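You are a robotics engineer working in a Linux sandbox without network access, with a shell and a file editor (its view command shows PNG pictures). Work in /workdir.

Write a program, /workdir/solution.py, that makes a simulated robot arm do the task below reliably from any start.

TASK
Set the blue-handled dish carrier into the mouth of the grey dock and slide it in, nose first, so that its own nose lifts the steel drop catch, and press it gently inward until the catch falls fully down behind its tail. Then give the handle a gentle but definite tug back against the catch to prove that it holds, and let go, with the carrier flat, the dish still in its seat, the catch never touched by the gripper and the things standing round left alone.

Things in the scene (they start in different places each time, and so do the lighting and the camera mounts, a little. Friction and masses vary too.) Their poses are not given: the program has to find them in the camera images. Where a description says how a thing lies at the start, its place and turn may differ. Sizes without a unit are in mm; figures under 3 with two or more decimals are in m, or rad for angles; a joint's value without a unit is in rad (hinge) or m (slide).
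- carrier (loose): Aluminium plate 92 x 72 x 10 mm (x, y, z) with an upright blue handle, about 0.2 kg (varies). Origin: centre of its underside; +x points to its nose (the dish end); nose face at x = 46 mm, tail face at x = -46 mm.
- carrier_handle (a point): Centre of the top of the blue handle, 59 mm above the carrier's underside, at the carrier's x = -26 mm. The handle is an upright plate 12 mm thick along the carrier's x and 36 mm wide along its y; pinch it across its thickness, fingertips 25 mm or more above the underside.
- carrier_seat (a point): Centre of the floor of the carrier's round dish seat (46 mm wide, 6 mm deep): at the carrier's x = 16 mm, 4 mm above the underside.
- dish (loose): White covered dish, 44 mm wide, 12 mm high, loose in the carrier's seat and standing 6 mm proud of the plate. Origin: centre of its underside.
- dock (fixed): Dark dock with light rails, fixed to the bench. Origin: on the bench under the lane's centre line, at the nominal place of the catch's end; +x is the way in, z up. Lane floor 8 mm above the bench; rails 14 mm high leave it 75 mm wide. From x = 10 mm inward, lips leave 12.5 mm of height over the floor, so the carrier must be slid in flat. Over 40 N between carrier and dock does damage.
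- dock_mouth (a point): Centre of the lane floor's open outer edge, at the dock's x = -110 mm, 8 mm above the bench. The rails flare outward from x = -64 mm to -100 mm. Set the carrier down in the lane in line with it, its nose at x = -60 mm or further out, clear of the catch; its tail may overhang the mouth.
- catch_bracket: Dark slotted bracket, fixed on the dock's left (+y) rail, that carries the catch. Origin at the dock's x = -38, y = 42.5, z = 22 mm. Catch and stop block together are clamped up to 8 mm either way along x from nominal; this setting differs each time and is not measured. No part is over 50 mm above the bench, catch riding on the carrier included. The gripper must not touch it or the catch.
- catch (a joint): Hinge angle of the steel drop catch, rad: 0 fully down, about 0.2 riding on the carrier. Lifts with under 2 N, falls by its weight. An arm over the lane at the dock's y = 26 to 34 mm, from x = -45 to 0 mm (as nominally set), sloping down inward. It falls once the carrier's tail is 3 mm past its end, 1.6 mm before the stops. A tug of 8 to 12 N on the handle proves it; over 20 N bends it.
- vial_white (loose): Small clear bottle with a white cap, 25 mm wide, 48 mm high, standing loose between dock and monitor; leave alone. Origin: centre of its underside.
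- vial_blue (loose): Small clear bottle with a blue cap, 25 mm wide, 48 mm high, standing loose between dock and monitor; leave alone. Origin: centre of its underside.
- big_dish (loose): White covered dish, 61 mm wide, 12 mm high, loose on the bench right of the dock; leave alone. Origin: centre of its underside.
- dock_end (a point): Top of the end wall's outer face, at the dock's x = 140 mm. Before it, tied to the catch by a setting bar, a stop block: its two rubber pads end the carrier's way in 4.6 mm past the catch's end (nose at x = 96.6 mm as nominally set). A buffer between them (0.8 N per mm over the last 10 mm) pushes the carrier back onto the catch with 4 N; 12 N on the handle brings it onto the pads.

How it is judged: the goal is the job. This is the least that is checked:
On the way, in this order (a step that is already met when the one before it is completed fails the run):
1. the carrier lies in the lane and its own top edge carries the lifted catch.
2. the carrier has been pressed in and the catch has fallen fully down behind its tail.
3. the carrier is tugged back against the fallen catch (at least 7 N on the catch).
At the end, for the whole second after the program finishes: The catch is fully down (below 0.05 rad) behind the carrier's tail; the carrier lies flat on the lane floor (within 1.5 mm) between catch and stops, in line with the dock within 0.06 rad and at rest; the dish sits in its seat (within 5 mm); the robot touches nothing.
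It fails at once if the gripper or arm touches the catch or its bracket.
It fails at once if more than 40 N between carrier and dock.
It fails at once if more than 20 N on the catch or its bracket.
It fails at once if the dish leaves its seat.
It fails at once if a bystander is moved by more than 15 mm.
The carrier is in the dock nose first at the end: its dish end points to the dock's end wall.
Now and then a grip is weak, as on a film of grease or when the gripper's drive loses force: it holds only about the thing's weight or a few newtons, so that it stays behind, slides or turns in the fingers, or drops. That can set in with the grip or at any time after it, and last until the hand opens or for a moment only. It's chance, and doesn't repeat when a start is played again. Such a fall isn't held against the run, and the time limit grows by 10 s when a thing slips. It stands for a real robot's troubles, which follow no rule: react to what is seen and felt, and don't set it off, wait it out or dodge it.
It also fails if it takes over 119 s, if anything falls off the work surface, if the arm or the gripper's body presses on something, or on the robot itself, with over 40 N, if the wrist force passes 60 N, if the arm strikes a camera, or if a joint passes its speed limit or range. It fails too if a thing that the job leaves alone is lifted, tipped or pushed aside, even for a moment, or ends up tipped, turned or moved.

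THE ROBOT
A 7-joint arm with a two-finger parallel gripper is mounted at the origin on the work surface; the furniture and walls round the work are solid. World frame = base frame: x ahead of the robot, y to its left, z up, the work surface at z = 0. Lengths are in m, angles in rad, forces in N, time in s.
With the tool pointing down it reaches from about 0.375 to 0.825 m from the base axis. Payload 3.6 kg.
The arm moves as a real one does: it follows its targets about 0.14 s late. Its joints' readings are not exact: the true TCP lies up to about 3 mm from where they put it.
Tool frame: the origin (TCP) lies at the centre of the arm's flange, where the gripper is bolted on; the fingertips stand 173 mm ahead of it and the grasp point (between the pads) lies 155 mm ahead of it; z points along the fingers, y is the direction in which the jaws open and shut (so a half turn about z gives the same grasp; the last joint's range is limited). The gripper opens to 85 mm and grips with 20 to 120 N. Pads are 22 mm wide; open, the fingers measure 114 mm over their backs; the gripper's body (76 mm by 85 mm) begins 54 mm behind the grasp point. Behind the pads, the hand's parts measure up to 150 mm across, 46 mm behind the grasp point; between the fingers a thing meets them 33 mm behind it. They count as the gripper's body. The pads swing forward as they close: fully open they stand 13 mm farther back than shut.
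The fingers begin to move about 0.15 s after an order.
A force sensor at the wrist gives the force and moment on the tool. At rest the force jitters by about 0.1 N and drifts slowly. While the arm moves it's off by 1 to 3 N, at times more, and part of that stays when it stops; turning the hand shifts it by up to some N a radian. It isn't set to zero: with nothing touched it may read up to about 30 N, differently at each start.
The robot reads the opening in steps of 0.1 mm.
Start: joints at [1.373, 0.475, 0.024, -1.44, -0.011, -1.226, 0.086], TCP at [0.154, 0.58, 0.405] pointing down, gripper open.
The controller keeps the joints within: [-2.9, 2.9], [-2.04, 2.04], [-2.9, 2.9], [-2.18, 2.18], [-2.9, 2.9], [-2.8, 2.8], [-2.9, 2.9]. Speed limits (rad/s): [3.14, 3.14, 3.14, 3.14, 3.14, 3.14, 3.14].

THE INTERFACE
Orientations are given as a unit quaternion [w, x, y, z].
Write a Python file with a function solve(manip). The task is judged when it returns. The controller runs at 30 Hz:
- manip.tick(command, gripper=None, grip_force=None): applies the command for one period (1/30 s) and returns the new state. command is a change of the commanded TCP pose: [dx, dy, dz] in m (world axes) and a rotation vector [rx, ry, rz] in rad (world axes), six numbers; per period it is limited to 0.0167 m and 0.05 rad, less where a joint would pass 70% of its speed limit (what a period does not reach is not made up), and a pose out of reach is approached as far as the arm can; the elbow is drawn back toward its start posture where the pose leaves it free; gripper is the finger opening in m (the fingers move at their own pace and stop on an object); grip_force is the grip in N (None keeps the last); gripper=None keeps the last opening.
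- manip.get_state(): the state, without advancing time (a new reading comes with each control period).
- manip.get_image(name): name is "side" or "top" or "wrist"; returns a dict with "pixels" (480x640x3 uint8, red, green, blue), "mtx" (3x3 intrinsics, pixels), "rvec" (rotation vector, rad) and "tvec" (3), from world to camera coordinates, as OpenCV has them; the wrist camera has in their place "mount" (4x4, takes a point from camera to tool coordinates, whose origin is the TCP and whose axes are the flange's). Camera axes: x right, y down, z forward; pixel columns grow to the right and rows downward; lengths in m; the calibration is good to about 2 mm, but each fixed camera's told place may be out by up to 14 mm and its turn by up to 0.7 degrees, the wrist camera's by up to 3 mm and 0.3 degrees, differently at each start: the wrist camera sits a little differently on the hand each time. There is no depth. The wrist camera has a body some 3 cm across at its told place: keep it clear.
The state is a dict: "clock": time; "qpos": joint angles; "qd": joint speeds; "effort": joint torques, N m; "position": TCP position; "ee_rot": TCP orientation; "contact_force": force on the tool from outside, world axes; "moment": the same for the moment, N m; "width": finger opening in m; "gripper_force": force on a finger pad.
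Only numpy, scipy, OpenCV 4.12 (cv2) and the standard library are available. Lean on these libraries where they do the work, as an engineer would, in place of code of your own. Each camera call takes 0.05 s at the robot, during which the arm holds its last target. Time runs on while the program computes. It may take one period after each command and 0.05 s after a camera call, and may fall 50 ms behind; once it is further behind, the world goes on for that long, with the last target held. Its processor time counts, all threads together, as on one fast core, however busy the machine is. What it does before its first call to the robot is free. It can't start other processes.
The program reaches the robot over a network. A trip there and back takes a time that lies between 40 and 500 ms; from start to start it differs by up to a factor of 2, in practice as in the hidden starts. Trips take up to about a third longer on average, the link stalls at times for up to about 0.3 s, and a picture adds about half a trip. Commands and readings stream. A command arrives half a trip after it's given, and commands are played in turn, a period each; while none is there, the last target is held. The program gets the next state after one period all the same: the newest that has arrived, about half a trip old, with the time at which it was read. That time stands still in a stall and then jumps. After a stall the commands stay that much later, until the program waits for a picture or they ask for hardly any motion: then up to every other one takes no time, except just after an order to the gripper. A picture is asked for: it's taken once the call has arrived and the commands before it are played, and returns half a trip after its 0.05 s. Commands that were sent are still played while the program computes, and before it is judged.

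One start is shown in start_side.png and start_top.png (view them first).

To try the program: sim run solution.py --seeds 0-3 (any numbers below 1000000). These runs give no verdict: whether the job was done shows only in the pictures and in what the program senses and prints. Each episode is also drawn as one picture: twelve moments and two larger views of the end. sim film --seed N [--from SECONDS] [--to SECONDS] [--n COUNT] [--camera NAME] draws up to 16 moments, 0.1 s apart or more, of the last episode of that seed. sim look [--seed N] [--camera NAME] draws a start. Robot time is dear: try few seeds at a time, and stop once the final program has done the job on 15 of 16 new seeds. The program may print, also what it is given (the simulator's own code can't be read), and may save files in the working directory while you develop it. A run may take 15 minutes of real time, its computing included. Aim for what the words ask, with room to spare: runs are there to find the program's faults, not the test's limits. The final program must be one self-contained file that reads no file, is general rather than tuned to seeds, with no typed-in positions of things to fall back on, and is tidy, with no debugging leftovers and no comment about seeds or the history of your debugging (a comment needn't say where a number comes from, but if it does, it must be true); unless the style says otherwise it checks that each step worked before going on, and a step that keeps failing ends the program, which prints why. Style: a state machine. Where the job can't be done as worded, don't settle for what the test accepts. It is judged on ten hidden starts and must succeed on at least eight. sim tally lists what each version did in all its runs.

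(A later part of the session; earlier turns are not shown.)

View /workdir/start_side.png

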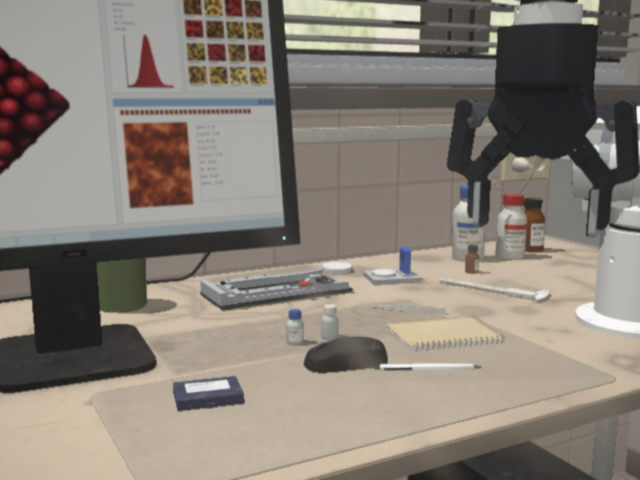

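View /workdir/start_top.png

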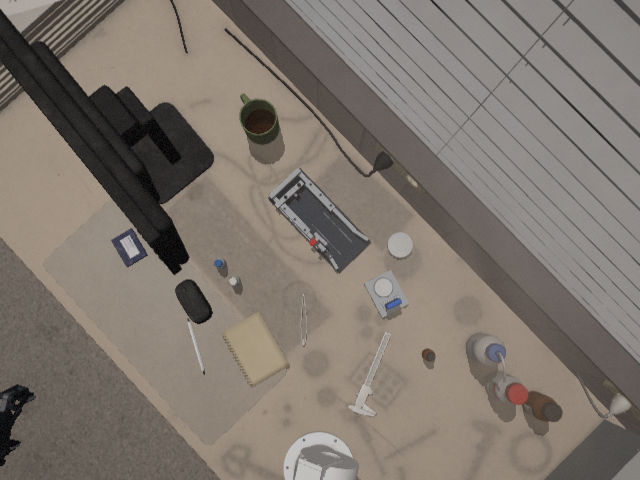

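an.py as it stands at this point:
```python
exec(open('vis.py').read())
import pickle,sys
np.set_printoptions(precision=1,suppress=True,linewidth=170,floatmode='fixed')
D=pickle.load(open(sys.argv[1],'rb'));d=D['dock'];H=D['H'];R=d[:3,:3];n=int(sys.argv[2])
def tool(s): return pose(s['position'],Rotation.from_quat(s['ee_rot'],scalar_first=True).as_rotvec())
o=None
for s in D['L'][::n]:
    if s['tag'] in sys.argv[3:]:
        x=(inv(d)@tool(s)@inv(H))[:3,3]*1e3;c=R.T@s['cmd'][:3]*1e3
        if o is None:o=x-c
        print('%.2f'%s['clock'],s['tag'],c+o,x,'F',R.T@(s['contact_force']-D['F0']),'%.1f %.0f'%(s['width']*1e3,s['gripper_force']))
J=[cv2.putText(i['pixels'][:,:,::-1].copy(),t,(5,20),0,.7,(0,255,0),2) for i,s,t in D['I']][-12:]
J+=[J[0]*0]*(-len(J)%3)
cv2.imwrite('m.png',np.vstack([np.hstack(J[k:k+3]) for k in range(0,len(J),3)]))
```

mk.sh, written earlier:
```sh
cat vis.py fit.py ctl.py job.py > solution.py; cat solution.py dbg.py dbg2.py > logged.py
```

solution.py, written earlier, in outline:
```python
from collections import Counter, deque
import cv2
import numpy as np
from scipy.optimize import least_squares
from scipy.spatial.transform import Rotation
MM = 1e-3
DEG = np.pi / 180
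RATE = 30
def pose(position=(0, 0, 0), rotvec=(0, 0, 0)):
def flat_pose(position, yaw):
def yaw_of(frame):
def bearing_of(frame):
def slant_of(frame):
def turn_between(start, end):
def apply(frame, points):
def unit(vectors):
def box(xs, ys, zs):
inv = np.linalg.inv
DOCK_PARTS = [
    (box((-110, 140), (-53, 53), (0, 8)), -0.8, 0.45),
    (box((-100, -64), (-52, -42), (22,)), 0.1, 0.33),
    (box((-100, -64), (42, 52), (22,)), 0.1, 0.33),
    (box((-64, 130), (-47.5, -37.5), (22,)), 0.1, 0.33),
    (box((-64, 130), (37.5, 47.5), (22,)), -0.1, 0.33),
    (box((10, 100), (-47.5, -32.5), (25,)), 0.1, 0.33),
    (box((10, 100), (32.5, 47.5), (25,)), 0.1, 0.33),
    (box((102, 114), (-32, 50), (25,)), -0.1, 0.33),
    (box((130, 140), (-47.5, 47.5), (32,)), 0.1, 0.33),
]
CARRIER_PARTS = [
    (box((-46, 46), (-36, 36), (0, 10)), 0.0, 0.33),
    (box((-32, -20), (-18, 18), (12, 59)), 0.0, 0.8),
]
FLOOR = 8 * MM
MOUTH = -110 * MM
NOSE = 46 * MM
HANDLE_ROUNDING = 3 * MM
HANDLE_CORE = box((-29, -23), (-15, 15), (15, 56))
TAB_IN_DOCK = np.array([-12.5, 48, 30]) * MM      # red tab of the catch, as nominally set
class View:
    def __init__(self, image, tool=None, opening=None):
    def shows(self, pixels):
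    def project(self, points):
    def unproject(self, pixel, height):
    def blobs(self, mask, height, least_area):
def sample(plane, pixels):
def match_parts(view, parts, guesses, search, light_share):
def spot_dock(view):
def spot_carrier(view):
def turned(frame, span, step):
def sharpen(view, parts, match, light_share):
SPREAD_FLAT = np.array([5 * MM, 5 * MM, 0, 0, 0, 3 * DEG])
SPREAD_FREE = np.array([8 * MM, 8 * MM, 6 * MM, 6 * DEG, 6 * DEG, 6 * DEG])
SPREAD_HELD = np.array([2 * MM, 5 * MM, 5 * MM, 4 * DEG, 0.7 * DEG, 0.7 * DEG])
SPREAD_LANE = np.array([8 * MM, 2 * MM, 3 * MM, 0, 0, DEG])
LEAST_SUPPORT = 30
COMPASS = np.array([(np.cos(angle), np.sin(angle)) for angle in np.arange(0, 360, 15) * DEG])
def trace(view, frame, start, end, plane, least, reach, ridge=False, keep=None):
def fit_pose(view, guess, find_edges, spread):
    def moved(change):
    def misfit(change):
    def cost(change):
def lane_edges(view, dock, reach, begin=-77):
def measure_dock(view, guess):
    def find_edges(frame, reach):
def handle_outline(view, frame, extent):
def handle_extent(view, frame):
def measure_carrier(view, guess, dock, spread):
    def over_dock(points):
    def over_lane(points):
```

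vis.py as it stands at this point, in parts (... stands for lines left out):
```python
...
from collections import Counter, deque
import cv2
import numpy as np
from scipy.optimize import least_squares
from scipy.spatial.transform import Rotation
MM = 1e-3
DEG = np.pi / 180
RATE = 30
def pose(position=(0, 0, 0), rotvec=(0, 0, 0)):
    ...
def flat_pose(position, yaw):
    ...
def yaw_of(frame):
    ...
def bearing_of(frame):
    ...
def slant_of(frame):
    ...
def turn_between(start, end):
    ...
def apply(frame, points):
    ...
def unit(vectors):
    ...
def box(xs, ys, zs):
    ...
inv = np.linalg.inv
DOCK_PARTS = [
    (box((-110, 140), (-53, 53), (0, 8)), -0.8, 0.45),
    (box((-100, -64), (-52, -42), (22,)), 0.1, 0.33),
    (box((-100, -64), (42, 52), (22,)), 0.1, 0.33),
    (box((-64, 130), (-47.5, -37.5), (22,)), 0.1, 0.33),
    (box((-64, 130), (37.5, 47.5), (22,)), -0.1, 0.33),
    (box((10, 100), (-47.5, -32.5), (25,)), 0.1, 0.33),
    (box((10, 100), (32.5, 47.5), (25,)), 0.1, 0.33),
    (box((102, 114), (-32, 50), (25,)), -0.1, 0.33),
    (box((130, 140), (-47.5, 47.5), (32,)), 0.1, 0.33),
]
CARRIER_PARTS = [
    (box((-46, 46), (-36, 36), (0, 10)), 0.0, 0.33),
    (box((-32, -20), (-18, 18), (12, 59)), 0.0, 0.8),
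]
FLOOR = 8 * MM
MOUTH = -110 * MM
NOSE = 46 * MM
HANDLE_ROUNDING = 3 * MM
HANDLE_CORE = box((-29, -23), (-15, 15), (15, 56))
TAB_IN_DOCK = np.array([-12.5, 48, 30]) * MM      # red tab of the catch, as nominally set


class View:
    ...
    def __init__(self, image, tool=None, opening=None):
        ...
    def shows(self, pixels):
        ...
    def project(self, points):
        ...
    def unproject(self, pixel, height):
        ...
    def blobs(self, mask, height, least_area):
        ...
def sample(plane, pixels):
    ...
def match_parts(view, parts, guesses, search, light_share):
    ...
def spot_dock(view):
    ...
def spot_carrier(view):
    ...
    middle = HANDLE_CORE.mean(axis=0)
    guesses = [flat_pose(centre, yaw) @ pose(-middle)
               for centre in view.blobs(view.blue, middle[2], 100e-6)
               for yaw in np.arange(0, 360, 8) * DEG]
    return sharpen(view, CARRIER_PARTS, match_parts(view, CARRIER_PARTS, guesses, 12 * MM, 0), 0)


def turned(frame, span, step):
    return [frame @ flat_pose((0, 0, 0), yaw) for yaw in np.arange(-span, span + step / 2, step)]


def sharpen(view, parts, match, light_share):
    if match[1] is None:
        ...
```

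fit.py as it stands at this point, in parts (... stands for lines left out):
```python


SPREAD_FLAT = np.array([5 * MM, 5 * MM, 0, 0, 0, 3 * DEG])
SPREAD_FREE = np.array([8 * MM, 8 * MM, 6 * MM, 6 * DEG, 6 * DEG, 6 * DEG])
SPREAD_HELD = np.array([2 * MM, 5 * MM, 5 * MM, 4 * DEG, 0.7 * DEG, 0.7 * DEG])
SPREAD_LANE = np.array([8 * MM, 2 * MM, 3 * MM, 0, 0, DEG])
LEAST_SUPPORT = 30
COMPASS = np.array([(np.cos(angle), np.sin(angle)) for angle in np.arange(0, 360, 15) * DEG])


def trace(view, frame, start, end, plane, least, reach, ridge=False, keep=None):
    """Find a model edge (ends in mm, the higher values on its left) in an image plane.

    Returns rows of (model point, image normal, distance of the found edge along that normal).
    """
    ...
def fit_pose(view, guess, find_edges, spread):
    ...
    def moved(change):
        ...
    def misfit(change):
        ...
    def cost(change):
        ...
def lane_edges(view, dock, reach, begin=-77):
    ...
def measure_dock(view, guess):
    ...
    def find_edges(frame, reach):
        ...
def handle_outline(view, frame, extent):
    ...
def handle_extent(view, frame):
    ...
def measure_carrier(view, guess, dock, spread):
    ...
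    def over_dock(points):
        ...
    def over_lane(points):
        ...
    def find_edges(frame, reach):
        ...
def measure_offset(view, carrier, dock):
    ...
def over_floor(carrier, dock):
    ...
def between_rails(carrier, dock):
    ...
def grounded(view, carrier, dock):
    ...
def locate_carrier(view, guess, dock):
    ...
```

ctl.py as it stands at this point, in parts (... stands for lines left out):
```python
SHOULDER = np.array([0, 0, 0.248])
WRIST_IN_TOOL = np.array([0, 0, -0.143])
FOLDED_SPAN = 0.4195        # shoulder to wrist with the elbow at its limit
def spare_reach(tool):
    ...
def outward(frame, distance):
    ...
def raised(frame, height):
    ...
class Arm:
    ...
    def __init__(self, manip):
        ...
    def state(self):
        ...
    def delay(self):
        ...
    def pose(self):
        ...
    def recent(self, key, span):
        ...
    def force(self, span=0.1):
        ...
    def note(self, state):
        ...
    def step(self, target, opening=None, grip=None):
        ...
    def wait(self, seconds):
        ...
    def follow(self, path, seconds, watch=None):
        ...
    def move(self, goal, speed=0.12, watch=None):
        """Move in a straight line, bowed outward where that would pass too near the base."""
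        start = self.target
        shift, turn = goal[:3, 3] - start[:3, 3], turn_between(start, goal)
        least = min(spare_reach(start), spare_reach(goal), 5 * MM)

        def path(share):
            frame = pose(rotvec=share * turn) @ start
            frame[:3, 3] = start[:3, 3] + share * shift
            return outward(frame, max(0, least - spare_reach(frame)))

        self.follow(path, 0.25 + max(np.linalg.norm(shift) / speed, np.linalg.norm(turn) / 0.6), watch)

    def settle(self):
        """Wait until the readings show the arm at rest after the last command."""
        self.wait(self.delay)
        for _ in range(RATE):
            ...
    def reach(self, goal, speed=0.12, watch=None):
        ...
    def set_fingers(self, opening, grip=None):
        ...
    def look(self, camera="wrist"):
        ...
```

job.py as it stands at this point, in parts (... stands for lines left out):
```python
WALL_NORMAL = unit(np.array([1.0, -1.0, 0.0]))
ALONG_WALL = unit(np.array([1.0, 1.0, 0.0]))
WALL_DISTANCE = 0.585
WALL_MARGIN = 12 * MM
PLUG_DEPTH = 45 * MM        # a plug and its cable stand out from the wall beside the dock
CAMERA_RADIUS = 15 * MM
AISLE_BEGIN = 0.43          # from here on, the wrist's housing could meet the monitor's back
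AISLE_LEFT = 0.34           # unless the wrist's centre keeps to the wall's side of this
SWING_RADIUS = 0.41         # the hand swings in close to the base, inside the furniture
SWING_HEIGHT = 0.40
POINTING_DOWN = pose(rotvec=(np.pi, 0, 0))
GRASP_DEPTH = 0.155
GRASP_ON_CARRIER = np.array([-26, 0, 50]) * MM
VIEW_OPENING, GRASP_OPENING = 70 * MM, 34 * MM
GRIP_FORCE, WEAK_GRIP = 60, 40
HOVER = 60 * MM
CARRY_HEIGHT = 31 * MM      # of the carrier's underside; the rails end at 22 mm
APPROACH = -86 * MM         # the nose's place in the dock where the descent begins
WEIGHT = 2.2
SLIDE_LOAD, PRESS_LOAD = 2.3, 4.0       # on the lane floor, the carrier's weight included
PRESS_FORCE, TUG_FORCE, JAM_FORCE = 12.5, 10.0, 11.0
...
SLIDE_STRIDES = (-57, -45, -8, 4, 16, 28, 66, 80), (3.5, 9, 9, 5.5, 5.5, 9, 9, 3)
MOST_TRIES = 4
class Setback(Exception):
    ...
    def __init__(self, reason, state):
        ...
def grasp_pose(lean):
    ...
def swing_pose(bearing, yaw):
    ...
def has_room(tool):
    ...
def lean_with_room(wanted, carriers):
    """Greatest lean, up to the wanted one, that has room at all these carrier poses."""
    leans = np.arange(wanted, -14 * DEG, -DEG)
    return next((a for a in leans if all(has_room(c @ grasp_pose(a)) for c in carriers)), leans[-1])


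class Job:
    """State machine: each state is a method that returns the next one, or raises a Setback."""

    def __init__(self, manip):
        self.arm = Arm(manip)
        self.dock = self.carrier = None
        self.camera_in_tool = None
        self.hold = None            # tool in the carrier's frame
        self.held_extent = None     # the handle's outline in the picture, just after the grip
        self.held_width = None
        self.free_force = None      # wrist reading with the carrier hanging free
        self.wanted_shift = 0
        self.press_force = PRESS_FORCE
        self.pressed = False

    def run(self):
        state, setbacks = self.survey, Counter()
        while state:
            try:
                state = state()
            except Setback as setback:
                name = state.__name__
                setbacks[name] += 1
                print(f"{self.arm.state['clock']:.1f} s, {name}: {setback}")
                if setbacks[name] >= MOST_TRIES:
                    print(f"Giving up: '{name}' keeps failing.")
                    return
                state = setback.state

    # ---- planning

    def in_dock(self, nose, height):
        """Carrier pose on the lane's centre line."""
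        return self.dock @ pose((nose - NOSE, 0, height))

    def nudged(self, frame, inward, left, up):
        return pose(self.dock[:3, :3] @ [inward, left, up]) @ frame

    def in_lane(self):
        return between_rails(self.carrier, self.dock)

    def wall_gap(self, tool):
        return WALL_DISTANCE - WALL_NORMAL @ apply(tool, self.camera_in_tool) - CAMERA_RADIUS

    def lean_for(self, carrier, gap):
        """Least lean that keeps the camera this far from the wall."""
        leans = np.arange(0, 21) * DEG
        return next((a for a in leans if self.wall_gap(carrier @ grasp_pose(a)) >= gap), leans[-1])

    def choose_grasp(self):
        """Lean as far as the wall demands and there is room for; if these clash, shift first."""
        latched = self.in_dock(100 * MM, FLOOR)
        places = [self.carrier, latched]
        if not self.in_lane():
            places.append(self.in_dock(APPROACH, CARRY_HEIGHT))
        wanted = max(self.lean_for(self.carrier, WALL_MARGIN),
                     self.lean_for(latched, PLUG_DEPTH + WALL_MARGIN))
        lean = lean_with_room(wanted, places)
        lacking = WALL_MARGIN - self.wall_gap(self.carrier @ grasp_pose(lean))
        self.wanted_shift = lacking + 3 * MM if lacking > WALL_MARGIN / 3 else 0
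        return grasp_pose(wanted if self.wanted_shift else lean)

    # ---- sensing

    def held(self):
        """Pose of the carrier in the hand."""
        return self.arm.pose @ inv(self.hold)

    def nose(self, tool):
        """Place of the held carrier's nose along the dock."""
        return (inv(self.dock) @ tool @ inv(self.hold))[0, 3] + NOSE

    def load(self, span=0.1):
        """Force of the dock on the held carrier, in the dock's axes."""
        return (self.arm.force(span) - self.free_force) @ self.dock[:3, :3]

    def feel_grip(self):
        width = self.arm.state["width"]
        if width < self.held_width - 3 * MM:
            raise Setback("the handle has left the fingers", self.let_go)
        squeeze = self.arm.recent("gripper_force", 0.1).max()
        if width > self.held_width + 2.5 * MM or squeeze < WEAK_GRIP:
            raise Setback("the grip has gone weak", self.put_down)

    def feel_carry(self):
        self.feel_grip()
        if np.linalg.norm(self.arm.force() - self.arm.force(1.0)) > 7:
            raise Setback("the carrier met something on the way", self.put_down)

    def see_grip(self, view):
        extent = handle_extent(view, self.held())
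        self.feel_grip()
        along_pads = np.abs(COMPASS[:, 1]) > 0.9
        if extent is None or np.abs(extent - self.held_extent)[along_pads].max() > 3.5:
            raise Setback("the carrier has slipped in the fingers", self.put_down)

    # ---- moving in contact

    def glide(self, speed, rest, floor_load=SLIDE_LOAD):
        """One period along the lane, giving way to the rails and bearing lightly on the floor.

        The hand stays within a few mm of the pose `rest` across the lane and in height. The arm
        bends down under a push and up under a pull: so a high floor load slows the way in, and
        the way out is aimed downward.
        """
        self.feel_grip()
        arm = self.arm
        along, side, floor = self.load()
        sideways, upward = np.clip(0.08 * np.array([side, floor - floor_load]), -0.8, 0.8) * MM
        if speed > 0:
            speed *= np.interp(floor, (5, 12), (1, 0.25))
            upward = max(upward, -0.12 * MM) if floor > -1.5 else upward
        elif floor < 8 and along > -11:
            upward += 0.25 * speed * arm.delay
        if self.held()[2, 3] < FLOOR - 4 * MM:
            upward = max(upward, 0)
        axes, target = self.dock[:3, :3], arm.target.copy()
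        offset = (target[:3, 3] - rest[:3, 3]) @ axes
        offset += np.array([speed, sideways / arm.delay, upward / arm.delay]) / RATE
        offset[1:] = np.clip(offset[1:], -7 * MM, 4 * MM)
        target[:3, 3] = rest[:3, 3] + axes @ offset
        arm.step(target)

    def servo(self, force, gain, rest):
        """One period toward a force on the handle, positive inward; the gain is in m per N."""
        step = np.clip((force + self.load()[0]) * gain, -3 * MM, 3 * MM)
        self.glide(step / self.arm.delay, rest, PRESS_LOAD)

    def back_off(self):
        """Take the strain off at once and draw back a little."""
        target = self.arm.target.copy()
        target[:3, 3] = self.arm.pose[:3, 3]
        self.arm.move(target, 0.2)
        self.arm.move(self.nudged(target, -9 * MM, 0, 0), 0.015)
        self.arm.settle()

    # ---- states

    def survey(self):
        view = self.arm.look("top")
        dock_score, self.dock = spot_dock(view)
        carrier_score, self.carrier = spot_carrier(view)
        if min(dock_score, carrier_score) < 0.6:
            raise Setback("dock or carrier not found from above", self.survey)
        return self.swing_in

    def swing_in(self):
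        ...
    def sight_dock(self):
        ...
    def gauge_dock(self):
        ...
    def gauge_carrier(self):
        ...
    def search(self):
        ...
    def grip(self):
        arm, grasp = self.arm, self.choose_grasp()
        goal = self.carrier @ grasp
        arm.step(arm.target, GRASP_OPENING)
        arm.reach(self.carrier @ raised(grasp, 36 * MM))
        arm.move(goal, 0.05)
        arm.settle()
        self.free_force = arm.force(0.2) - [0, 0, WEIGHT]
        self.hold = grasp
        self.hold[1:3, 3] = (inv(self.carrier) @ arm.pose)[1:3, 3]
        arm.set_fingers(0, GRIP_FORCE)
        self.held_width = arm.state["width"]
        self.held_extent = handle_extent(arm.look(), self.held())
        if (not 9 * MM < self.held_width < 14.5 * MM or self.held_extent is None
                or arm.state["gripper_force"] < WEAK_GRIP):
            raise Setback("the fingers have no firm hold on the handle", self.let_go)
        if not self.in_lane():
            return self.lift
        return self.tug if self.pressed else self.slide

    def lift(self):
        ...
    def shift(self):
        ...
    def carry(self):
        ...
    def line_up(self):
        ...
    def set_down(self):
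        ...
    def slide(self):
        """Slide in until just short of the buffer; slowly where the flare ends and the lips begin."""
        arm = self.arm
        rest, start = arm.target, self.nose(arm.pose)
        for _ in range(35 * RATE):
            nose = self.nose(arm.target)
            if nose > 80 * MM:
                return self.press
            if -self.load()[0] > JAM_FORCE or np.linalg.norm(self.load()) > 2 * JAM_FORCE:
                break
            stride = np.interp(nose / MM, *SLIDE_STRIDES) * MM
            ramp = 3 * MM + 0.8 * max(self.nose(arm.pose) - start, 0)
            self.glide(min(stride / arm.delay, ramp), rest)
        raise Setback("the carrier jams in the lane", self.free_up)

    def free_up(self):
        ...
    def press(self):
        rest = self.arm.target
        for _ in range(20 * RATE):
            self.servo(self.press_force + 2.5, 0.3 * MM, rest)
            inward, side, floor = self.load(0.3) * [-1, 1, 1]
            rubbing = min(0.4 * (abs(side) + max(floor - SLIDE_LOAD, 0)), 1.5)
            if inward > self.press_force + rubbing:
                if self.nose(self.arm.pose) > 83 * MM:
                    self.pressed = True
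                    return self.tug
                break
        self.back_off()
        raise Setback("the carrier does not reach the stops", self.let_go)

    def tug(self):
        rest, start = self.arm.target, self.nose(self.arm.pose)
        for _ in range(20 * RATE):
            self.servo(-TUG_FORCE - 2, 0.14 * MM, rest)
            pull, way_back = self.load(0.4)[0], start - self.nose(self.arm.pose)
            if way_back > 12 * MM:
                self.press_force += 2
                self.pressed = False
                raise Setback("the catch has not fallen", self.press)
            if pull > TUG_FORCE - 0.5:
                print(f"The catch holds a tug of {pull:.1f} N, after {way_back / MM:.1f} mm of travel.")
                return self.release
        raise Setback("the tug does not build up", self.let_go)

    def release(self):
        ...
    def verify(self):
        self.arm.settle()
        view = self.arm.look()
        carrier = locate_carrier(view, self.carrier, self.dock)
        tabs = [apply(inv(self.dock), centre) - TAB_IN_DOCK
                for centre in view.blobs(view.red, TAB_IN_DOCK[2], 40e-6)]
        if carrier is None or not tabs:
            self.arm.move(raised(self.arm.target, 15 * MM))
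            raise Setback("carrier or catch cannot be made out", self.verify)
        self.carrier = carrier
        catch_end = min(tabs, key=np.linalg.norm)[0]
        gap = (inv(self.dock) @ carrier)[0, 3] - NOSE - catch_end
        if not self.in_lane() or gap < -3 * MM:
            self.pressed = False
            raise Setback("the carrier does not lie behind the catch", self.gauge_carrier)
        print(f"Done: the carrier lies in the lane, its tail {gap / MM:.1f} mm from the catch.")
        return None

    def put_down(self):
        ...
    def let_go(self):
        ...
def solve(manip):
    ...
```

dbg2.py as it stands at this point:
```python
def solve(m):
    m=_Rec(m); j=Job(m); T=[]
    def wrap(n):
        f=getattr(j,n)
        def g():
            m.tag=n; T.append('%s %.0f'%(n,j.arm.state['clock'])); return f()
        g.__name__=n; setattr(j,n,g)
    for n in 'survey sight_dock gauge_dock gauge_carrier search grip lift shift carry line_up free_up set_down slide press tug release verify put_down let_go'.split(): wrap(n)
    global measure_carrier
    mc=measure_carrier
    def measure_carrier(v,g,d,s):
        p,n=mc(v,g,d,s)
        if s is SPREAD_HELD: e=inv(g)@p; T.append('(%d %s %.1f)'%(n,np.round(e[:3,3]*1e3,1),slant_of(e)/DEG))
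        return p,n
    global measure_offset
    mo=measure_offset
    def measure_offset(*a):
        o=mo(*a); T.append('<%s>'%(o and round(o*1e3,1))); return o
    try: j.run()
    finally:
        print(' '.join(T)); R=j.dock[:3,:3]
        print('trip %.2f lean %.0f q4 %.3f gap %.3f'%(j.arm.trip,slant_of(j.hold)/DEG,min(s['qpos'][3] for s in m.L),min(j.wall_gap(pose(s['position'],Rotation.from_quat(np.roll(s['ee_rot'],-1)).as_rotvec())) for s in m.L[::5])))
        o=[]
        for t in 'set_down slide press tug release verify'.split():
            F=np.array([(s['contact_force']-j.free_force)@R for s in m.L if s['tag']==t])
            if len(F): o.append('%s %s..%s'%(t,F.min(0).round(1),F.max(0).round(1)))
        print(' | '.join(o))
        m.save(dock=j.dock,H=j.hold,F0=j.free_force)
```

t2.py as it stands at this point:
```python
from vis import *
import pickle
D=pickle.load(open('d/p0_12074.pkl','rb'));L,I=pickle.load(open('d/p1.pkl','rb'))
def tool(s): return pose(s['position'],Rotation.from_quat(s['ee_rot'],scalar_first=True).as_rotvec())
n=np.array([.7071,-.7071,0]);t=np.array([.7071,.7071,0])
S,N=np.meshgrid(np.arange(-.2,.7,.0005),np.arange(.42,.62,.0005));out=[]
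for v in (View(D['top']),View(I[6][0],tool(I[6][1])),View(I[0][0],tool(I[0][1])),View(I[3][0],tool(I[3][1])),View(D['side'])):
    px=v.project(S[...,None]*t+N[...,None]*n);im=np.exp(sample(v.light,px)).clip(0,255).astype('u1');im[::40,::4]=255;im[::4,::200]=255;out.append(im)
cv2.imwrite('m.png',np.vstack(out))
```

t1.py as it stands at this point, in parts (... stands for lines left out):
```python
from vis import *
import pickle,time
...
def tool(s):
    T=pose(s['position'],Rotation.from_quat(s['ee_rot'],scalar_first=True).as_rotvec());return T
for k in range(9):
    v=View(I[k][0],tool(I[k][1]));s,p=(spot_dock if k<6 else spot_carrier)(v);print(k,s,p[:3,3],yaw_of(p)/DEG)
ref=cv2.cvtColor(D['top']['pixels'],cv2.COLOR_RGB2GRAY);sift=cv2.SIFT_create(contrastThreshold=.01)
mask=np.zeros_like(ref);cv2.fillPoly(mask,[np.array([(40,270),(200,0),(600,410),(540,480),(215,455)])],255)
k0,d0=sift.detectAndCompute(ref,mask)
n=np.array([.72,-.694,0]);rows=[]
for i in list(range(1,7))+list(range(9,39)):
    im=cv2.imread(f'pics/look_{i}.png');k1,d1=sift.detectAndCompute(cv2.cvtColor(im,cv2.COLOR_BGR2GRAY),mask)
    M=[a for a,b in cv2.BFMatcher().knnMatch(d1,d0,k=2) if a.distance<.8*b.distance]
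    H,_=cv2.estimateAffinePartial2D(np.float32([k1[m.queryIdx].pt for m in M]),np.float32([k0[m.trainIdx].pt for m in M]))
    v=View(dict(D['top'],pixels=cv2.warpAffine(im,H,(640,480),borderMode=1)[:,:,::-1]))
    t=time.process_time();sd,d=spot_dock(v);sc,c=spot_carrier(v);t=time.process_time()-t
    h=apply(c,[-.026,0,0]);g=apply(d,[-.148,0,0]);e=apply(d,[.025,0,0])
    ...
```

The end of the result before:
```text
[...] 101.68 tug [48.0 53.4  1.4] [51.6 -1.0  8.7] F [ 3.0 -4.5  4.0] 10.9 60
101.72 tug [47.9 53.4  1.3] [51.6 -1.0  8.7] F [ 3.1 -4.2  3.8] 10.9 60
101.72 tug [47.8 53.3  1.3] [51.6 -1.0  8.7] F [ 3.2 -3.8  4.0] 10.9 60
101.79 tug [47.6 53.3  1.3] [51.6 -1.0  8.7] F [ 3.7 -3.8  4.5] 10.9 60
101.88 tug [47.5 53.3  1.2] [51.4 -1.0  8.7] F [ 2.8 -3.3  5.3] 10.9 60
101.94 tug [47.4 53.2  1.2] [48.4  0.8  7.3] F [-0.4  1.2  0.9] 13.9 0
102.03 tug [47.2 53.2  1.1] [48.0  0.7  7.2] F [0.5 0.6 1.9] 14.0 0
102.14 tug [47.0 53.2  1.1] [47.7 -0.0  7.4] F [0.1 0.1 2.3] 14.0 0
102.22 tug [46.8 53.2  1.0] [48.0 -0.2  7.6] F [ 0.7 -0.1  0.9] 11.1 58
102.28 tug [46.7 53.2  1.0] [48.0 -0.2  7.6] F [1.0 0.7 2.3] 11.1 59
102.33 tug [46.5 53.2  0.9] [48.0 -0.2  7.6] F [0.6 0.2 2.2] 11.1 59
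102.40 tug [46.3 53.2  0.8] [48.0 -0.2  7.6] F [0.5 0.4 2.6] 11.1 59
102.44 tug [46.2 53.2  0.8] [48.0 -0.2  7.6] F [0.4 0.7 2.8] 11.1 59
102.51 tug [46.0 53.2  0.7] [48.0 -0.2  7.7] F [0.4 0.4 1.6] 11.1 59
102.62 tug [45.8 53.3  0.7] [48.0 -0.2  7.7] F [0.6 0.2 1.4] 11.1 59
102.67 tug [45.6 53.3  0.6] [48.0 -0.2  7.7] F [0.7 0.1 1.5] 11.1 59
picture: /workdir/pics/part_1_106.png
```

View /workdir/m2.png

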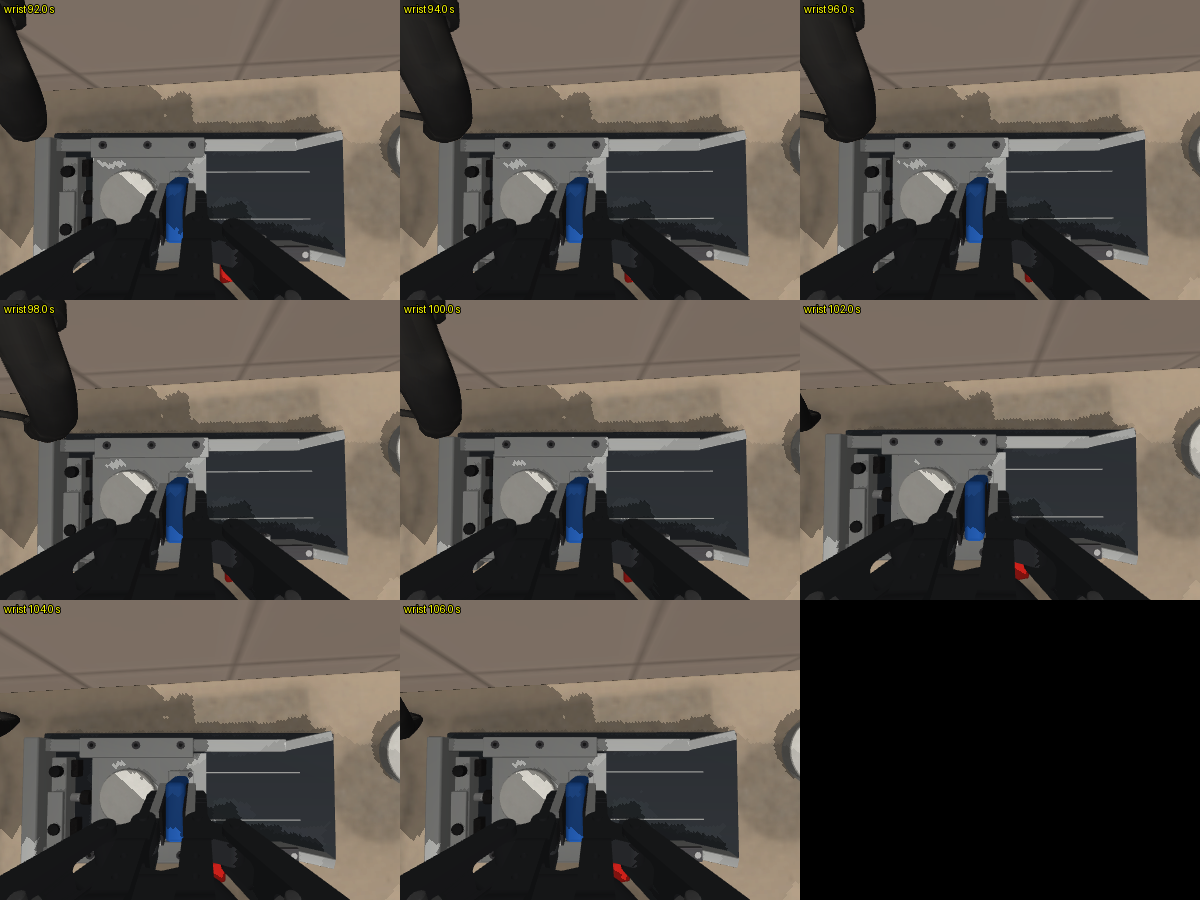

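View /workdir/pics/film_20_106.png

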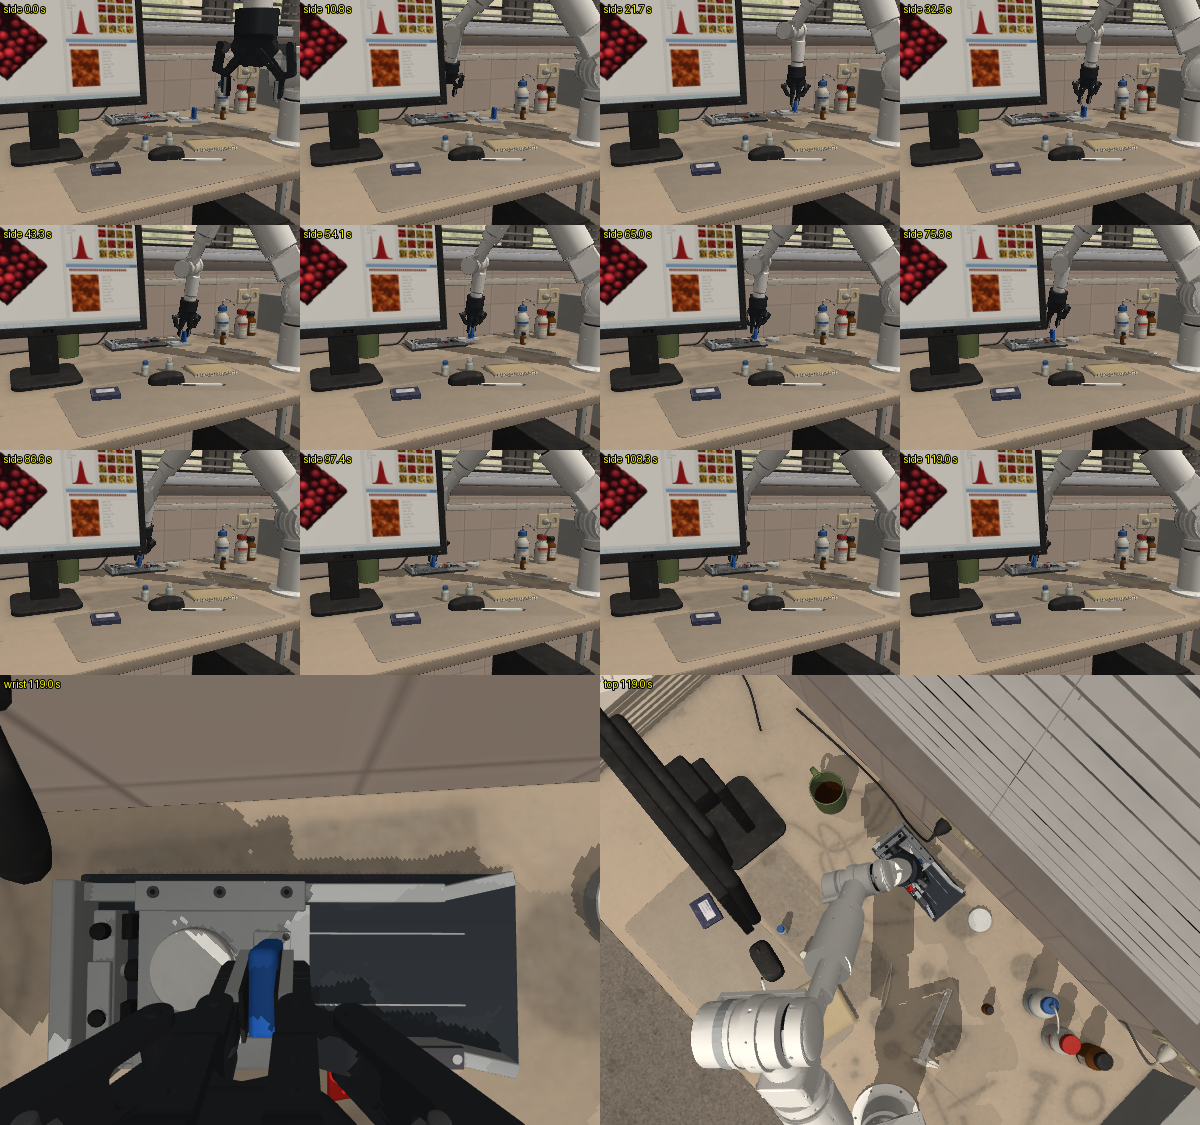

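```bash
cd /workdir; python3 - <<'E'
def sub(s,a,b,new):
    i=s.index(a); j=s.index(b,i) if b else len(s); return s[:i]+new+s[j:]
def rep(s,a,b):
    assert a in s,a; return s.replace(a,b)
s=open('vis.py').read()
s=rep(s,"FLOOR = 8 * MM\n",'''BIG_DISH_RADIUS, BIG_DISH_HEIGHT = 30.5 * MM, 12 * MM
BIG_DISH_PARTS = [
    (np.insert(BIG_DISH_RADIUS * COMPASS, 2, BIG_DISH_HEIGHT, axis=1), 0.2, 0.3),
]
FLOOR = 8 * MM
''')
s=rep(s,"RATE = 30\n","RATE = 30\nCOMPASS = np.array([(np.cos(angle), np.sin(angle)) for angle in np.arange(0, 360, 15) * DEG])\n")
s=rep(s,"def turned(",'''def spot_big_dish(view, dock):
    """Centre of the big dish in the dock's frame, or None if it is not near the mouth."""
    score, dish = match_parts(view, BIG_DISH_PARTS, [dock @ pose((MOUTH, 0, 0))], 0.15, 0.2)
    return (inv(dock) @ dish)[:2, 3] if score > 0.7 else None


def turned(''')
open('vis.py','w').write(s)
s=open('fit.py').read()
s=rep(s,"COMPASS = np.array([(np.cos(angle), np.sin(angle)) for angle in np.arange(0, 360, 15) * DEG])\n","")
s=rep(s,"SPREAD_FLAT = ","# Uncertainty of a guessed pose along and about its own axes.\nSPREAD_FLAT = ")
open('fit.py','w').write(s)
s=open('ctl.py').read()
s=rep(s,"        self.follow(path, 0.25 + max(np.linalg.norm(shift) / speed, np.linalg.norm(turn) / 0.6), watch)","        seconds = 0.25 + max(np.linalg.norm(shift) / speed, np.linalg.norm(turn) / 0.6)\n        self.follow(path, seconds, watch)")
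open('ctl.py','w').write(s)

s=open('job.py').read()
s=rep(s,"        self.pressed = False\n\n    def run","        self.pressed = False\n        self.approach = APPROACH\n        self.dips = (0,), (0,)      # planned nose-down pitch against the nose's place in the dock\n        self.dip = 0\n\n    def run")
i=s.index("    def run"); s=s[:i]+s[i:].replace("APPROACH","self.approach")
s=rep(s,"    # ---- sensing",'''    def plan_dips(self, dish):
        """The big dish is higher than the lane floor: where the overhanging tail would come down
        on it, land nose down, and level out once the tail is past it."""
        aside = max(abs(dish[1]) - 36 * MM, 0)
        radius = BIG_DISH_RADIUS + 7 * MM
        if aside >= radius:
            return
        edge = min(dish[0] + np.sqrt(radius ** 2 - aside ** 2), MOUTH)
        if edge > APPROACH - 2 * NOSE:
            self.approach, landing = -77 * MM, -64 * MM
            rise = BIG_DISH_HEIGHT + 3 * MM - FLOOR
            self.dips = ((landing, edge + 2 * NOSE, 16 * MM),
                         (rise / (landing - edge), rise / (2 * NOSE), 0))

    def dipped(self, tool, angle):
        """The tool pitched forward about the lower edge of the carrier's nose."""
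        edge = tool @ inv(self.hold) @ pose((NOSE, 0, 0))
        return edge @ pose(rotvec=(0, angle, 0)) @ inv(edge) @ tool

    # ---- sensing''')
s=rep(s,"        return self.swing_in","        dish = spot_big_dish(view, self.dock)\n        if dish is not None:\n            self.plan_dips(dish)\n        return self.swing_in")
s=sub(s,"    def glide","        self.feel_grip()",'''    def glide(self, speed, yielded, floor_load=SLIDE_LOAD):
        """One period along the lane, giving way to the rails and bearing lightly on the floor.

        `yielded` sums up, and limits, how far the hand has given way sideways and upward. The arm
        bends down under a push and up under a pull: so a high floor load slows the way in, and
        the way out is aimed downward.
        """
''')
s=sub(s,"        axes, target =","    def servo",'''        give = np.array([sideways, upward]) / arm.delay / RATE
        give = np.clip(yielded + give, -7 * MM, 4 * MM) - yielded
        yielded += give
        target = self.nudged(arm.target, speed / RATE, *give)
        levelling = max(self.dip - np.interp(self.nose(target), *self.dips), 0)
        self.dip -= levelling
        arm.step(self.dipped(target, -levelling))

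''')
s=sub(s,"    def back_off","    # ---- states",'''    def back_off(self):
        """Take the strain off and draw back a little, pulling no harder than a few newtons."""
        yielded, farthest = np.zeros(2), -np.inf
        for _ in range(6 * RATE):
            nose = self.nose(self.arm.pose)
            farthest = max(farthest, nose)
            if nose < farthest - 2 * MM:
                break
            stride = np.interp(self.load()[0], (-12, 0, 6), (6, 3, 0)) * MM
            self.glide(-stride / self.arm.delay, yielded)

''')
s=s.replace("gain, rest","gain, yielded").replace("rest, PRESS_LOAD","yielded, PRESS_LOAD").replace("rest, start = arm.target,","yielded, start = np.zeros(2),").replace("rest, start = self.arm.target,","yielded, start = np.zeros(2),").replace("rest = self.arm.target","yielded = np.zeros(2)").replace(", rest)",", yielded)")
s=rep(s,"        self.hold = grasp\n","        self.hold, self.dip = grasp, 0\n")
s=rep(s,"        arm.reach(self.in_dock(self.approach, CARRY_HEIGHT) @ self.hold, 0.06, self.feel_carry)","        self.dip = np.interp(self.approach, *self.dips)\n        goal = self.dipped(self.in_dock(self.approach, CARRY_HEIGHT) @ self.hold, self.dip)\n        arm.reach(goal, 0.06, self.feel_carry)")
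s=rep(s,"stride = np.interp(nose / MM, *SLIDE_STRIDES) * MM","stride = (3.5 if self.dip > 0.1 * DEG else np.interp(nose / MM, *SLIDE_STRIDES)) * MM")
s=rep(s,"Slide in until just short of the buffer; slowly where the flare ends and the lips begin.","Slide in to just short of the buffer; slowly where the flare ends and the lips begin.")
s=rep(s,'f"The catch holds a tug of {pull:.1f} N, after {way_back / MM:.1f} mm of travel."','f"The catch holds a tug of {pull:.1f} N, {way_back / MM:.1f} mm back."')
s=rep(s,"            self.arm.move(raised(self.arm.target, 15 * MM))\n","            self.arm.move(self.nudged(self.arm.target, -12 * MM, 0, 0))\n")
s=rep(s,"leans = np.arange(0, 21) * DEG","leans = np.arange(0, 17) * DEG")
open('job.py','w').write(s)
s=open('dbg2.py').read().replace("print(' '.join(T));","print(' '.join(T),np.round(j.dips,3).tolist());")
open('dbg2.py','w').write(s)
E
sh mk.sh; grep -n "rest" job.py; cat > t12.py <<'E'
from solution import *
import pickle,glob
np.set_printoptions(precision=0,suppress=True,linewidth=170)
T=pickle.load(open('d/p0_12074.pkl','rb'))['top']
V=[dict(T,pixels=cv2.imread(f'pics/look_{i}.png')[:,:,::-1]) for i in list(range(1,7))+list(range(9,39))]+[pickle.load(open(f,'rb'))['I'][0][0] for f in sorted(glob.glob('d/r*'))]
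for k,im in enumerate(V):
    v=View(im);d=spot_dock(v)[1];s,p=match_parts(v, BIG_DISH_PARTS, [d @ pose((MOUTH, 0, 0))], 0.15, 0.2);print(k,'%.2f'%s,(inv(d)@p)[:2,3]*1e3,end=' | ')
E
python3 t12.py; echo; sim run logged.py --seeds 106;  python3 an.py d/r537349.pkl 15 set_down slide press tug|cut -c1-120
```

```text
383:            raise Setback("the carrier came to rest above the lane floor", self.let_go)
0 0.95 [-140. -102.] | 1 0.94 [-168.  -76.] | 2 0.94 [ -58. -122.] | 3 0.71 [-162. -150.] | 4 0.47 [-176.   32.] | 5 0.92 [ -64. -118.] | 6 0.94 [-138. -120.] | 7 0.93 [-140. -150.] | 8 0.38 [-210.  -42.] | 9 0.95 [-152. -104.] | 10 0.94 [ -84. -136.] | 11 0.77 [ -78. -150.] | 12 0.44 [-238. -150.] | 13 0.96 [-106. -132.] | 14 0.68 [-114. -150.] | 15 0.36 [ -2. 130.] | 16 0.94 [ -98. -136.] | 17 0.96 [-138. -132.] | 18 0.41 [-184.   36.] | 19 0.74 [ -64. -150.] | 20 0.91 [ -52. -128.] | 21 0.93 [ -34. -114.] | 22 0.93 [-174.  -78.] | 23 0.47 [-174. -128.] | 24 0.93 [ -94. -112.] | 25 0.45 [40.  6.] | 26 0.95 [-194.  -84.] | 27 0.42 [-240. -150.] | 28 0.36 [40.  0.] | 29 0.95 [-106. -146.] | 30 0.44 [-144.  106.] | 31 0.94 [ -70. -142.] | 32 0.42 [-260. -134.] | 33 0.41 [-210. -104.] | 34 0.96 [ -38. -136.] | 35 0.95 [-176.  -62.] | 36 0.43 [-214. -116.] | 37 0.67 [-166. -150.] | 38 0.49 [-110. -150.] | 39 0.40 [ -2. 130.] | 40 0.47 [-156.  106.] | 41 0.43 [-206.  -34.] | 42 0.92 [-176.  -98.] | 43 0.94 [-170.  -78.] | 44 0.93 [-184.  -36.] | 45 0.95 [-140. -102.] | 46 0.95 [-166. -124.] | 47 0.95 [ -32. -118.] | 
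seed 106: ran (83.17 s, 0.67 s of it while the program computed)
  peaks (forces smoothed over 0.04 s; joint_speed as a share of its limit): {'wrist_N': 16.81, 'joint_speed': 0.24}
  printed:
    The catch holds a tug of 9.5 N, 5.5 mm back.
    Done: the carrier lies in the lane, its tail 0.1 mm from the catch.
    survey 0 sight_dock 6 gauge_dock 7 gauge_carrier 11 grip 14 lift 19 carry 21 line_up 26 <-0.1> set_down 27 slide 35 press 54 tug 64 release 77 let_go 78 verify 80 [[-0.064, -0.054, 0.016], [0.085, 0.076, 0.0]]
    trip 0.32 lean 3 q4 -2.135 gap 0.007
    set_down [-0.7 -0.6 -0.2]..[0.5 0.5 1.6] | slide [-5.5 -0.8 -0.8]..[0.3 0.8 8.7] | press [-14.3  -0.8  -0.5]..[0.3 4.6 7.3] | tug [-14.6  -7.1   0.2]..[ 9.8  3.  12.2] | release [ 9.7 -4.3  6.7]..[10.4 -3.4  7.3] | verify [-0.9 -0.3  1.5]..[0.1 0.6 2.7]
    /workdir/d/r537349.pkl
seed 106 drawn, picture: /workdir/pics/film_22_106.png
1 run
27.44 set_down [-123.2    0.6   35.5] [-123.2    0.6   35.5] F [-0.0  0.2  0.0] 10.9 58
27.99 set_down [-120.9    0.6   29.8] [-122.5    0.4   35.3] F [-0.1 -0.1  0.4] 10.9 58
28.48 set_down [-118.7    0.6   24.2] [-120.9    0.3   30.0] F [-0.1 -0.5  0.2] 10.9 58
28.98 set_down [-116.5    0.6   18.9] [-119.1    0.3   23.7] F [-0.1 -0.1  0.5] 10.9 58
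29.42 set_down [-115.4    0.6   16.2] [-116.6    0.6   18.9] F [-0.1 -0.1  0.3] 10.9 58
29.97 set_down [-114.4    0.6   15.0] [-115.2    0.6   15.6] F [ 0.1 -0.2  0.2] 10.9 58
30.47 set_down [-113.5    0.6   14.5] [-114.3    0.9   14.0] F [-0.2  0.1  0.5] 10.9 58
30.96 set_down [-112.5    0.6   14.2] [-113.7    1.3   13.3] F [ 0.1 -0.2  0.3] 10.9 58
31.48 set_down [-111.5    0.6   13.9] [-112.3    0.8   13.2] F [-0.1 -0.1  0.4] 10.9 58
31.94 set_down [-110.5    0.6   13.6] [-111.2    0.6   13.1] F [-0.1 -0.2  0.2] 10.9 58
32.49 set_down [-109.6    0.6   13.3] [-110.0    0.5   12.8] F [-0.3 -0.0  0.3] 10.9 58
32.98 set_down [-108.6    0.6   13.0] [-109.2    0.6   12.5] F [ 0.1 -0.1  0.3] 10.9 58
33.47 set_down [-107.6    0.6   12.8] [-108.2    0.6   12.2] F [-0.5 -0.1  0.5] 10.9 58
33.97 set_down [-106.6    0.6   12.5] [-107.3    0.6   11.9] F [-0.2 -0.1  0.4] 10.9 58
34.45 set_down [-105.7    0.6   12.2] [-106.3    0.6   11.7] F [-0.1  0.2  0.5] 10.9 58
34.99 slide [-105.7    0.6   12.0] [-106.3    0.7   11.5] F [-2.1 -0.2  4.0] 10.9 59
35.48 slide [-104.1    0.6   12.0] [-103.6    0.4   11.2] F [-3.8 -0.2  6.4] 10.9 59
35.98 slide [-102.5    0.6   12.2] [-103.2    0.4   11.1] F [-4.8  0.2  7.7] 10.9 59
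36.41 slide [-101.1    0.6   12.5] [-103.0    0.3   11.1] F [-5.1  0.6  8.2] 10.9 59
36.93 slide [-99.3   0.6  12.6] [-98.2   1.1  11.2] F [-0.5  0.1  0.3] 10.9 58
37.48 slide [-97.1   0.6  12.3] [-95.7   0.7  12.0] F [-0.1  0.1  0.4] 10.9 58
37.93 slide [-94.9   0.6  12.1] [-93.2   0.5  12.4] F [-0.3 -0.1  0.4] 10.9 58
38.46 slide [-92.7   0.6  11.8] [-90.4   0.8  11.5] F [-0.0  0.4  0.1] 10.9 58
38.99 slide [-90.5   0.6  11.5] [-87.3   0.8  11.2] F [-0.2 -0.4  0.5] 10.9 58
39.45 slide [-88.3   0.6  11.2] [-84.9   0.7  11.0] F [-0.2 -0.3  0.2] 10.9 58
39.95 slide [-86.1   0.6  10.9] [-81.9   0.7  10.7] F [-0.2 -0.1  0.5] 10.9 58
40.47 slide [-83.9   0.6  10.7] [-78.9   0.7  10.5] F [-0.1 -0.0  0.2] 10.9 58
40.97 slide [-81.7   0.6  10.4] [-76.2   0.6  10.3] F [-0.2 -0.3  0.4] 10.9 58
41.48 slide [-79.5   0.6  10.1] [-73.9   0.6  10.1] F [-0.1  0.1  0.1] 10.9 58
41.98 slide [-77.3   0.5   9.8] [-70.5   0.6   9.8] F [-0.2 -0.1  0.0] 10.9 58
42.42 slide [-75.1   0.5   9.5] [-68.2   0.6   9.6] F [-0.2 -0.1  0.5] 10.9 58
42.99 slide [-72.9   0.5   9.2] [-65.7   0.5   9.4] F [-0.8  0.2  1.0] 10.9 58
43.45 slide [-70.7   0.5   9.0] [-62.4   0.5   9.2] F [-1.4 -0.0  2.5] 10.9 59
43.99 slide [-68.5   0.5   8.8] [-59.2   0.5   9.0] F [-2.2 -0.0  4.0] 10.9 59
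44.45 slide [-66.3   0.5   8.7] [-56.8   0.5   8.8] F [-3.5 -0.4  3.9] 10.9 59
44.94 slide [-64.1   0.5   8.6] [-53.5   0.7   8.7] F [-2.5 -0.1  2.8] 10.9 59
45.48 slide [-61.9   0.5   8.4] [-50.4   0.7   8.6] F [-1.7 -0.0  1.5] 10.9 59
45.98 slide [-59.7   0.5   8.1] [-47.8   0.6   8.5] F [-1.1  0.0  0.6] 10.9 59
46.41 slide [-57.5   0.5   7.8] [-45.4   0.5   8.4] F [-1.5 -0.1  1.3] 10.9 59
46.94 slide [-55.3   0.5   7.5] [-42.4   0.5   8.2] F [-1.7  0.5  2.1] 10.9 59
47.48 slide [-53.0   0.5   7.3] [-39.6   0.4   8.0] F [-2.5 -0.4  3.3] 10.9 59
47.98 slide [-50.8   0.5   7.2] [-36.2   0.5   7.8] F [-2.3 -0.5  3.3] 10.9 59
48.49 slide [-48.2   0.5   7.0] [-33.6   0.6   7.7] F [-2.6 -0.1  2.9] 10.9 59
48.94 slide [-43.3   0.5   7.1] [-31.0   0.4   7.8] F [-4.4  0.2  5.7] 10.9 59
49.47 slide [-37.5   0.5   7.3] [-25.5   0.2   7.8] F [-3.3 -0.6  4.6] 10.9 59
49.98 slide [-30.3   0.5   7.4] [-19.6   0.9   7.8] F [-2.7 -0.3  3.4] 10.9 59
50.48 slide [-23.0   0.4   7.4] [-12.0   0.9   7.9] F [-0.5 -0.0 -0.1] 10.9 58
50.96 slide [-15.7   0.4   7.3] [-5.7  0.5  8.1] F [ 0.1  0.1 -0.6] 10.9 58
51.33 slide [-8.4  0.4  7.2] [-0.4  0.5  8.0] F [-0.1 -0.1 -0.6] 10.9 58
51.98 slide [-1.1  0.4  7.1] [8.6 0.5 7.9] F [-0.2  0.2 -0.2] 10.9 58
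52.48 slide [5.8 0.4 7.0] [15.8  0.5  7.8] F [-0.0 -0.4 -0.1] 10.9 59
52.99 slide [10.9  0.4  6.9] [22.9  0.4  7.8] F [-0.8 -0.0  1.0] 10.9 59
53.43 slide [14.4  0.4  6.9] [27.4  0.3  7.8] F [-2.0  0.2  3.0] 10.9 59
53.98 press [17.0  0.4  7.0] [31.5  0.2  7.7] F [-3.5  0.2  5.2] 10.9 59
54.48 press [19.2  0.4  7.1] [34.3  0.3  7.7] F [-4.0  0.1  6.4] 10.9 59
54.98 press [21.4  0.4  7.2] [36.7  0.4  7.7] F [-3.6 -0.6  5.8] 10.9 59
55.48 press [23.7  0.4  7.3] [39.1  0.7  7.7] F [-2.7 -0.4  4.5] 10.9 59
55.98 press [26.2  0.3  7.3] [41.6  0.8  7.8] F [-1.6 -0.3  1.9] 10.9 59
56.49 press [28.6  0.3  7.2] [43.9  0.6  7.8] F [ 0.0  0.1 -0.0] 10.9 58
56.93 press [31.0  0.3  7.1] [45.9  0.4  7.8] F [-0.0  0.2 -0.3] 10.9 58
57.47 press [33.5  0.4  7.0] [48.4  0.4  7.8] F [-0.3  0.1  0.4] 10.9 59
57.99 press [35.9  0.4  6.9] [50.3  0.2  7.7] F [-3.2  0.6  3.4] 10.9 59
58.45 press [38.2  0.4  6.9] [52.0  0.2  7.7] F [-6.4  1.8  5.9] 10.9 59
58.85 press [39.9  0.6  7.0] [53.1  0.1  7.6] F [-7.7  2.8  6.5] 10.9 60
59.49 press [41.4  0.8  7.2] [54.1  0.1  7.7] F [-8.9  3.7  6.7] 10.9 60
59.98 press [42.5  1.0  7.4] [54.5 -0.1  7.8] F [-9.2  4.3  6.5] 10.9 60
60.48 press [43.8  1.3  7.5] [55.6 -0.1  7.9] F [-8.8  3.2  5.4] 10.9 59
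60.93 press [45.3  1.5  7.6] [56.6 -0.0  7.9] F [-8.8  2.6  4.9] 10.9 59
61.49 press [46.5  1.7  7.7] [57.3 -0.2  8.0] F [-10.2   3.5   5.8] 10.9 59
61.93 press [47.5  1.9  7.8] [57.9 -0.4  8.1] F [-10.5   4.0   5.8] 10.9 60
62.49 press [48.4  2.2  7.9] [58.1 -0.3  8.2] F [-12.0   4.1   6.4] 10.9 60
62.96 press [48.9  2.5  8.1] [58.1 -0.3  8.2] F [-13.2   4.3   6.6] 10.9 60
63.45 press [49.3  2.7  8.3] [58.1 -0.3  8.3] F [-13.2   3.6   6.3] 10.9 60
63.99 press [49.6  2.9  8.4] [58.2 -0.3  8.3] F [-13.8   3.1   6.0] 10.9 60
64.47 tug [48.4  3.1  8.5] [58.2 -0.2  8.4] F [-14.4   2.7   5.7] 10.9 60
64.99 tug [46.0  3.3  8.6] [58.2 -0.2  8.4] F [-14.1   2.4   5.6] 10.9 60
65.43 tug [43.5  3.4  8.8] [58.1 -0.2  8.1] F [-14.6   1.3   9.3] 10.9 60
65.97 tug [41.1  3.5  9.2] [57.9 -0.1  7.9] F [-8.5 -0.4  7.6] 10.9 60
66.48 tug [39.0  3.4  8.8] [57.6  0.5  7.9] F [-4.0 -2.2  2.7] 10.9 59
66.99 tug [37.1  3.3  8.1] [55.3  0.7  8.1] F [-3.9 -2.8  0.9] 10.9 59
67.48 tug [35.3  3.1  7.5] [53.9  1.2  8.0] F [-3.8 -2.9  1.4] 10.9 59
67.97 tug [33.6  2.8  6.8] [53.5  1.4  7.9] F [-2.5 -4.2  0.7] 10.9 59
68.46 tug [32.0  2.5  6.2] [53.5  1.5  8.0] F [-1.0 -4.8  1.9] 10.9 59
68.97 tug [30.6  2.2  5.9] [53.6  1.5  8.0] F [-0.0 -5.3  5.7] 10.9 60
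69.46 tug [29.3  1.8  5.7] [53.6  1.5  8.1] F [ 0.7 -5.7  7.3] 10.9 60
69.98 tug [28.0  1.5  5.6] [53.6  1.5  8.1] F [ 2.6 -5.8  7.6] 10.9 60
70.48 tug [27.1  1.1  5.6] [53.5  1.5  8.2] F [ 4.3 -5.1  7.8] 10.9 60
70.91 tug [26.2  0.7  5.6] [53.4  1.5  8.3] F [ 5.0 -5.7  7.9] 10.9 60
71.45 tug [25.5  0.4  5.7] [53.2  1.5  8.4] F [ 5.6 -6.0  7.8] 10.9 60
71.97 tug [24.8 -0.0  5.8] [53.1  1.6  8.4] F [ 6.1 -5.9  7.4] 10.9 60
72.48 tug [24.1 -0.4  5.8] [53.1  1.6  8.4] F [ 6.4 -6.3  6.6] 10.9 60
72.98 tug [23.5 -0.8  5.8] [53.0  1.6  8.4] F [ 6.7 -6.5  6.2] 10.9 60
73.49 tug [22.9 -1.3  5.8] [53.0  1.7  8.5] F [ 6.9 -6.5  6.3] 10.9 60
73.99 tug [22.3 -1.7  5.8] [53.0  1.7  8.5] F [ 7.0 -6.8  6.4] 10.9 60
74.48 tug [21.7 -2.1  5.8] [53.0  1.7  8.5] F [ 7.0 -6.6  6.2] 10.9 60
74.95 tug [21.2 -2.6  5.8] [53.0  1.7  8.5] F [ 7.3 -6.6  5.9] 10.9 60
75.47 tug [20.6 -3.0  5.9] [53.0  1.7  8.5] F [ 7.4 -6.3  7.5] 10.9 60
75.96 tug [20.2 -3.4  5.9] [52.9  1.7  8.5] F [ 7.9 -5.1  6.4] 10.9 60
76.47 tug [19.8 -3.7  6.0] [52.7  1.7  8.5] F [ 9.0 -4.7  5.9] 10.9 60
76.92 tug [19.5 -4.0  6.1] [52.7  1.7  8.5] F [ 9.6 -4.4  6.7] 10.9 60
```

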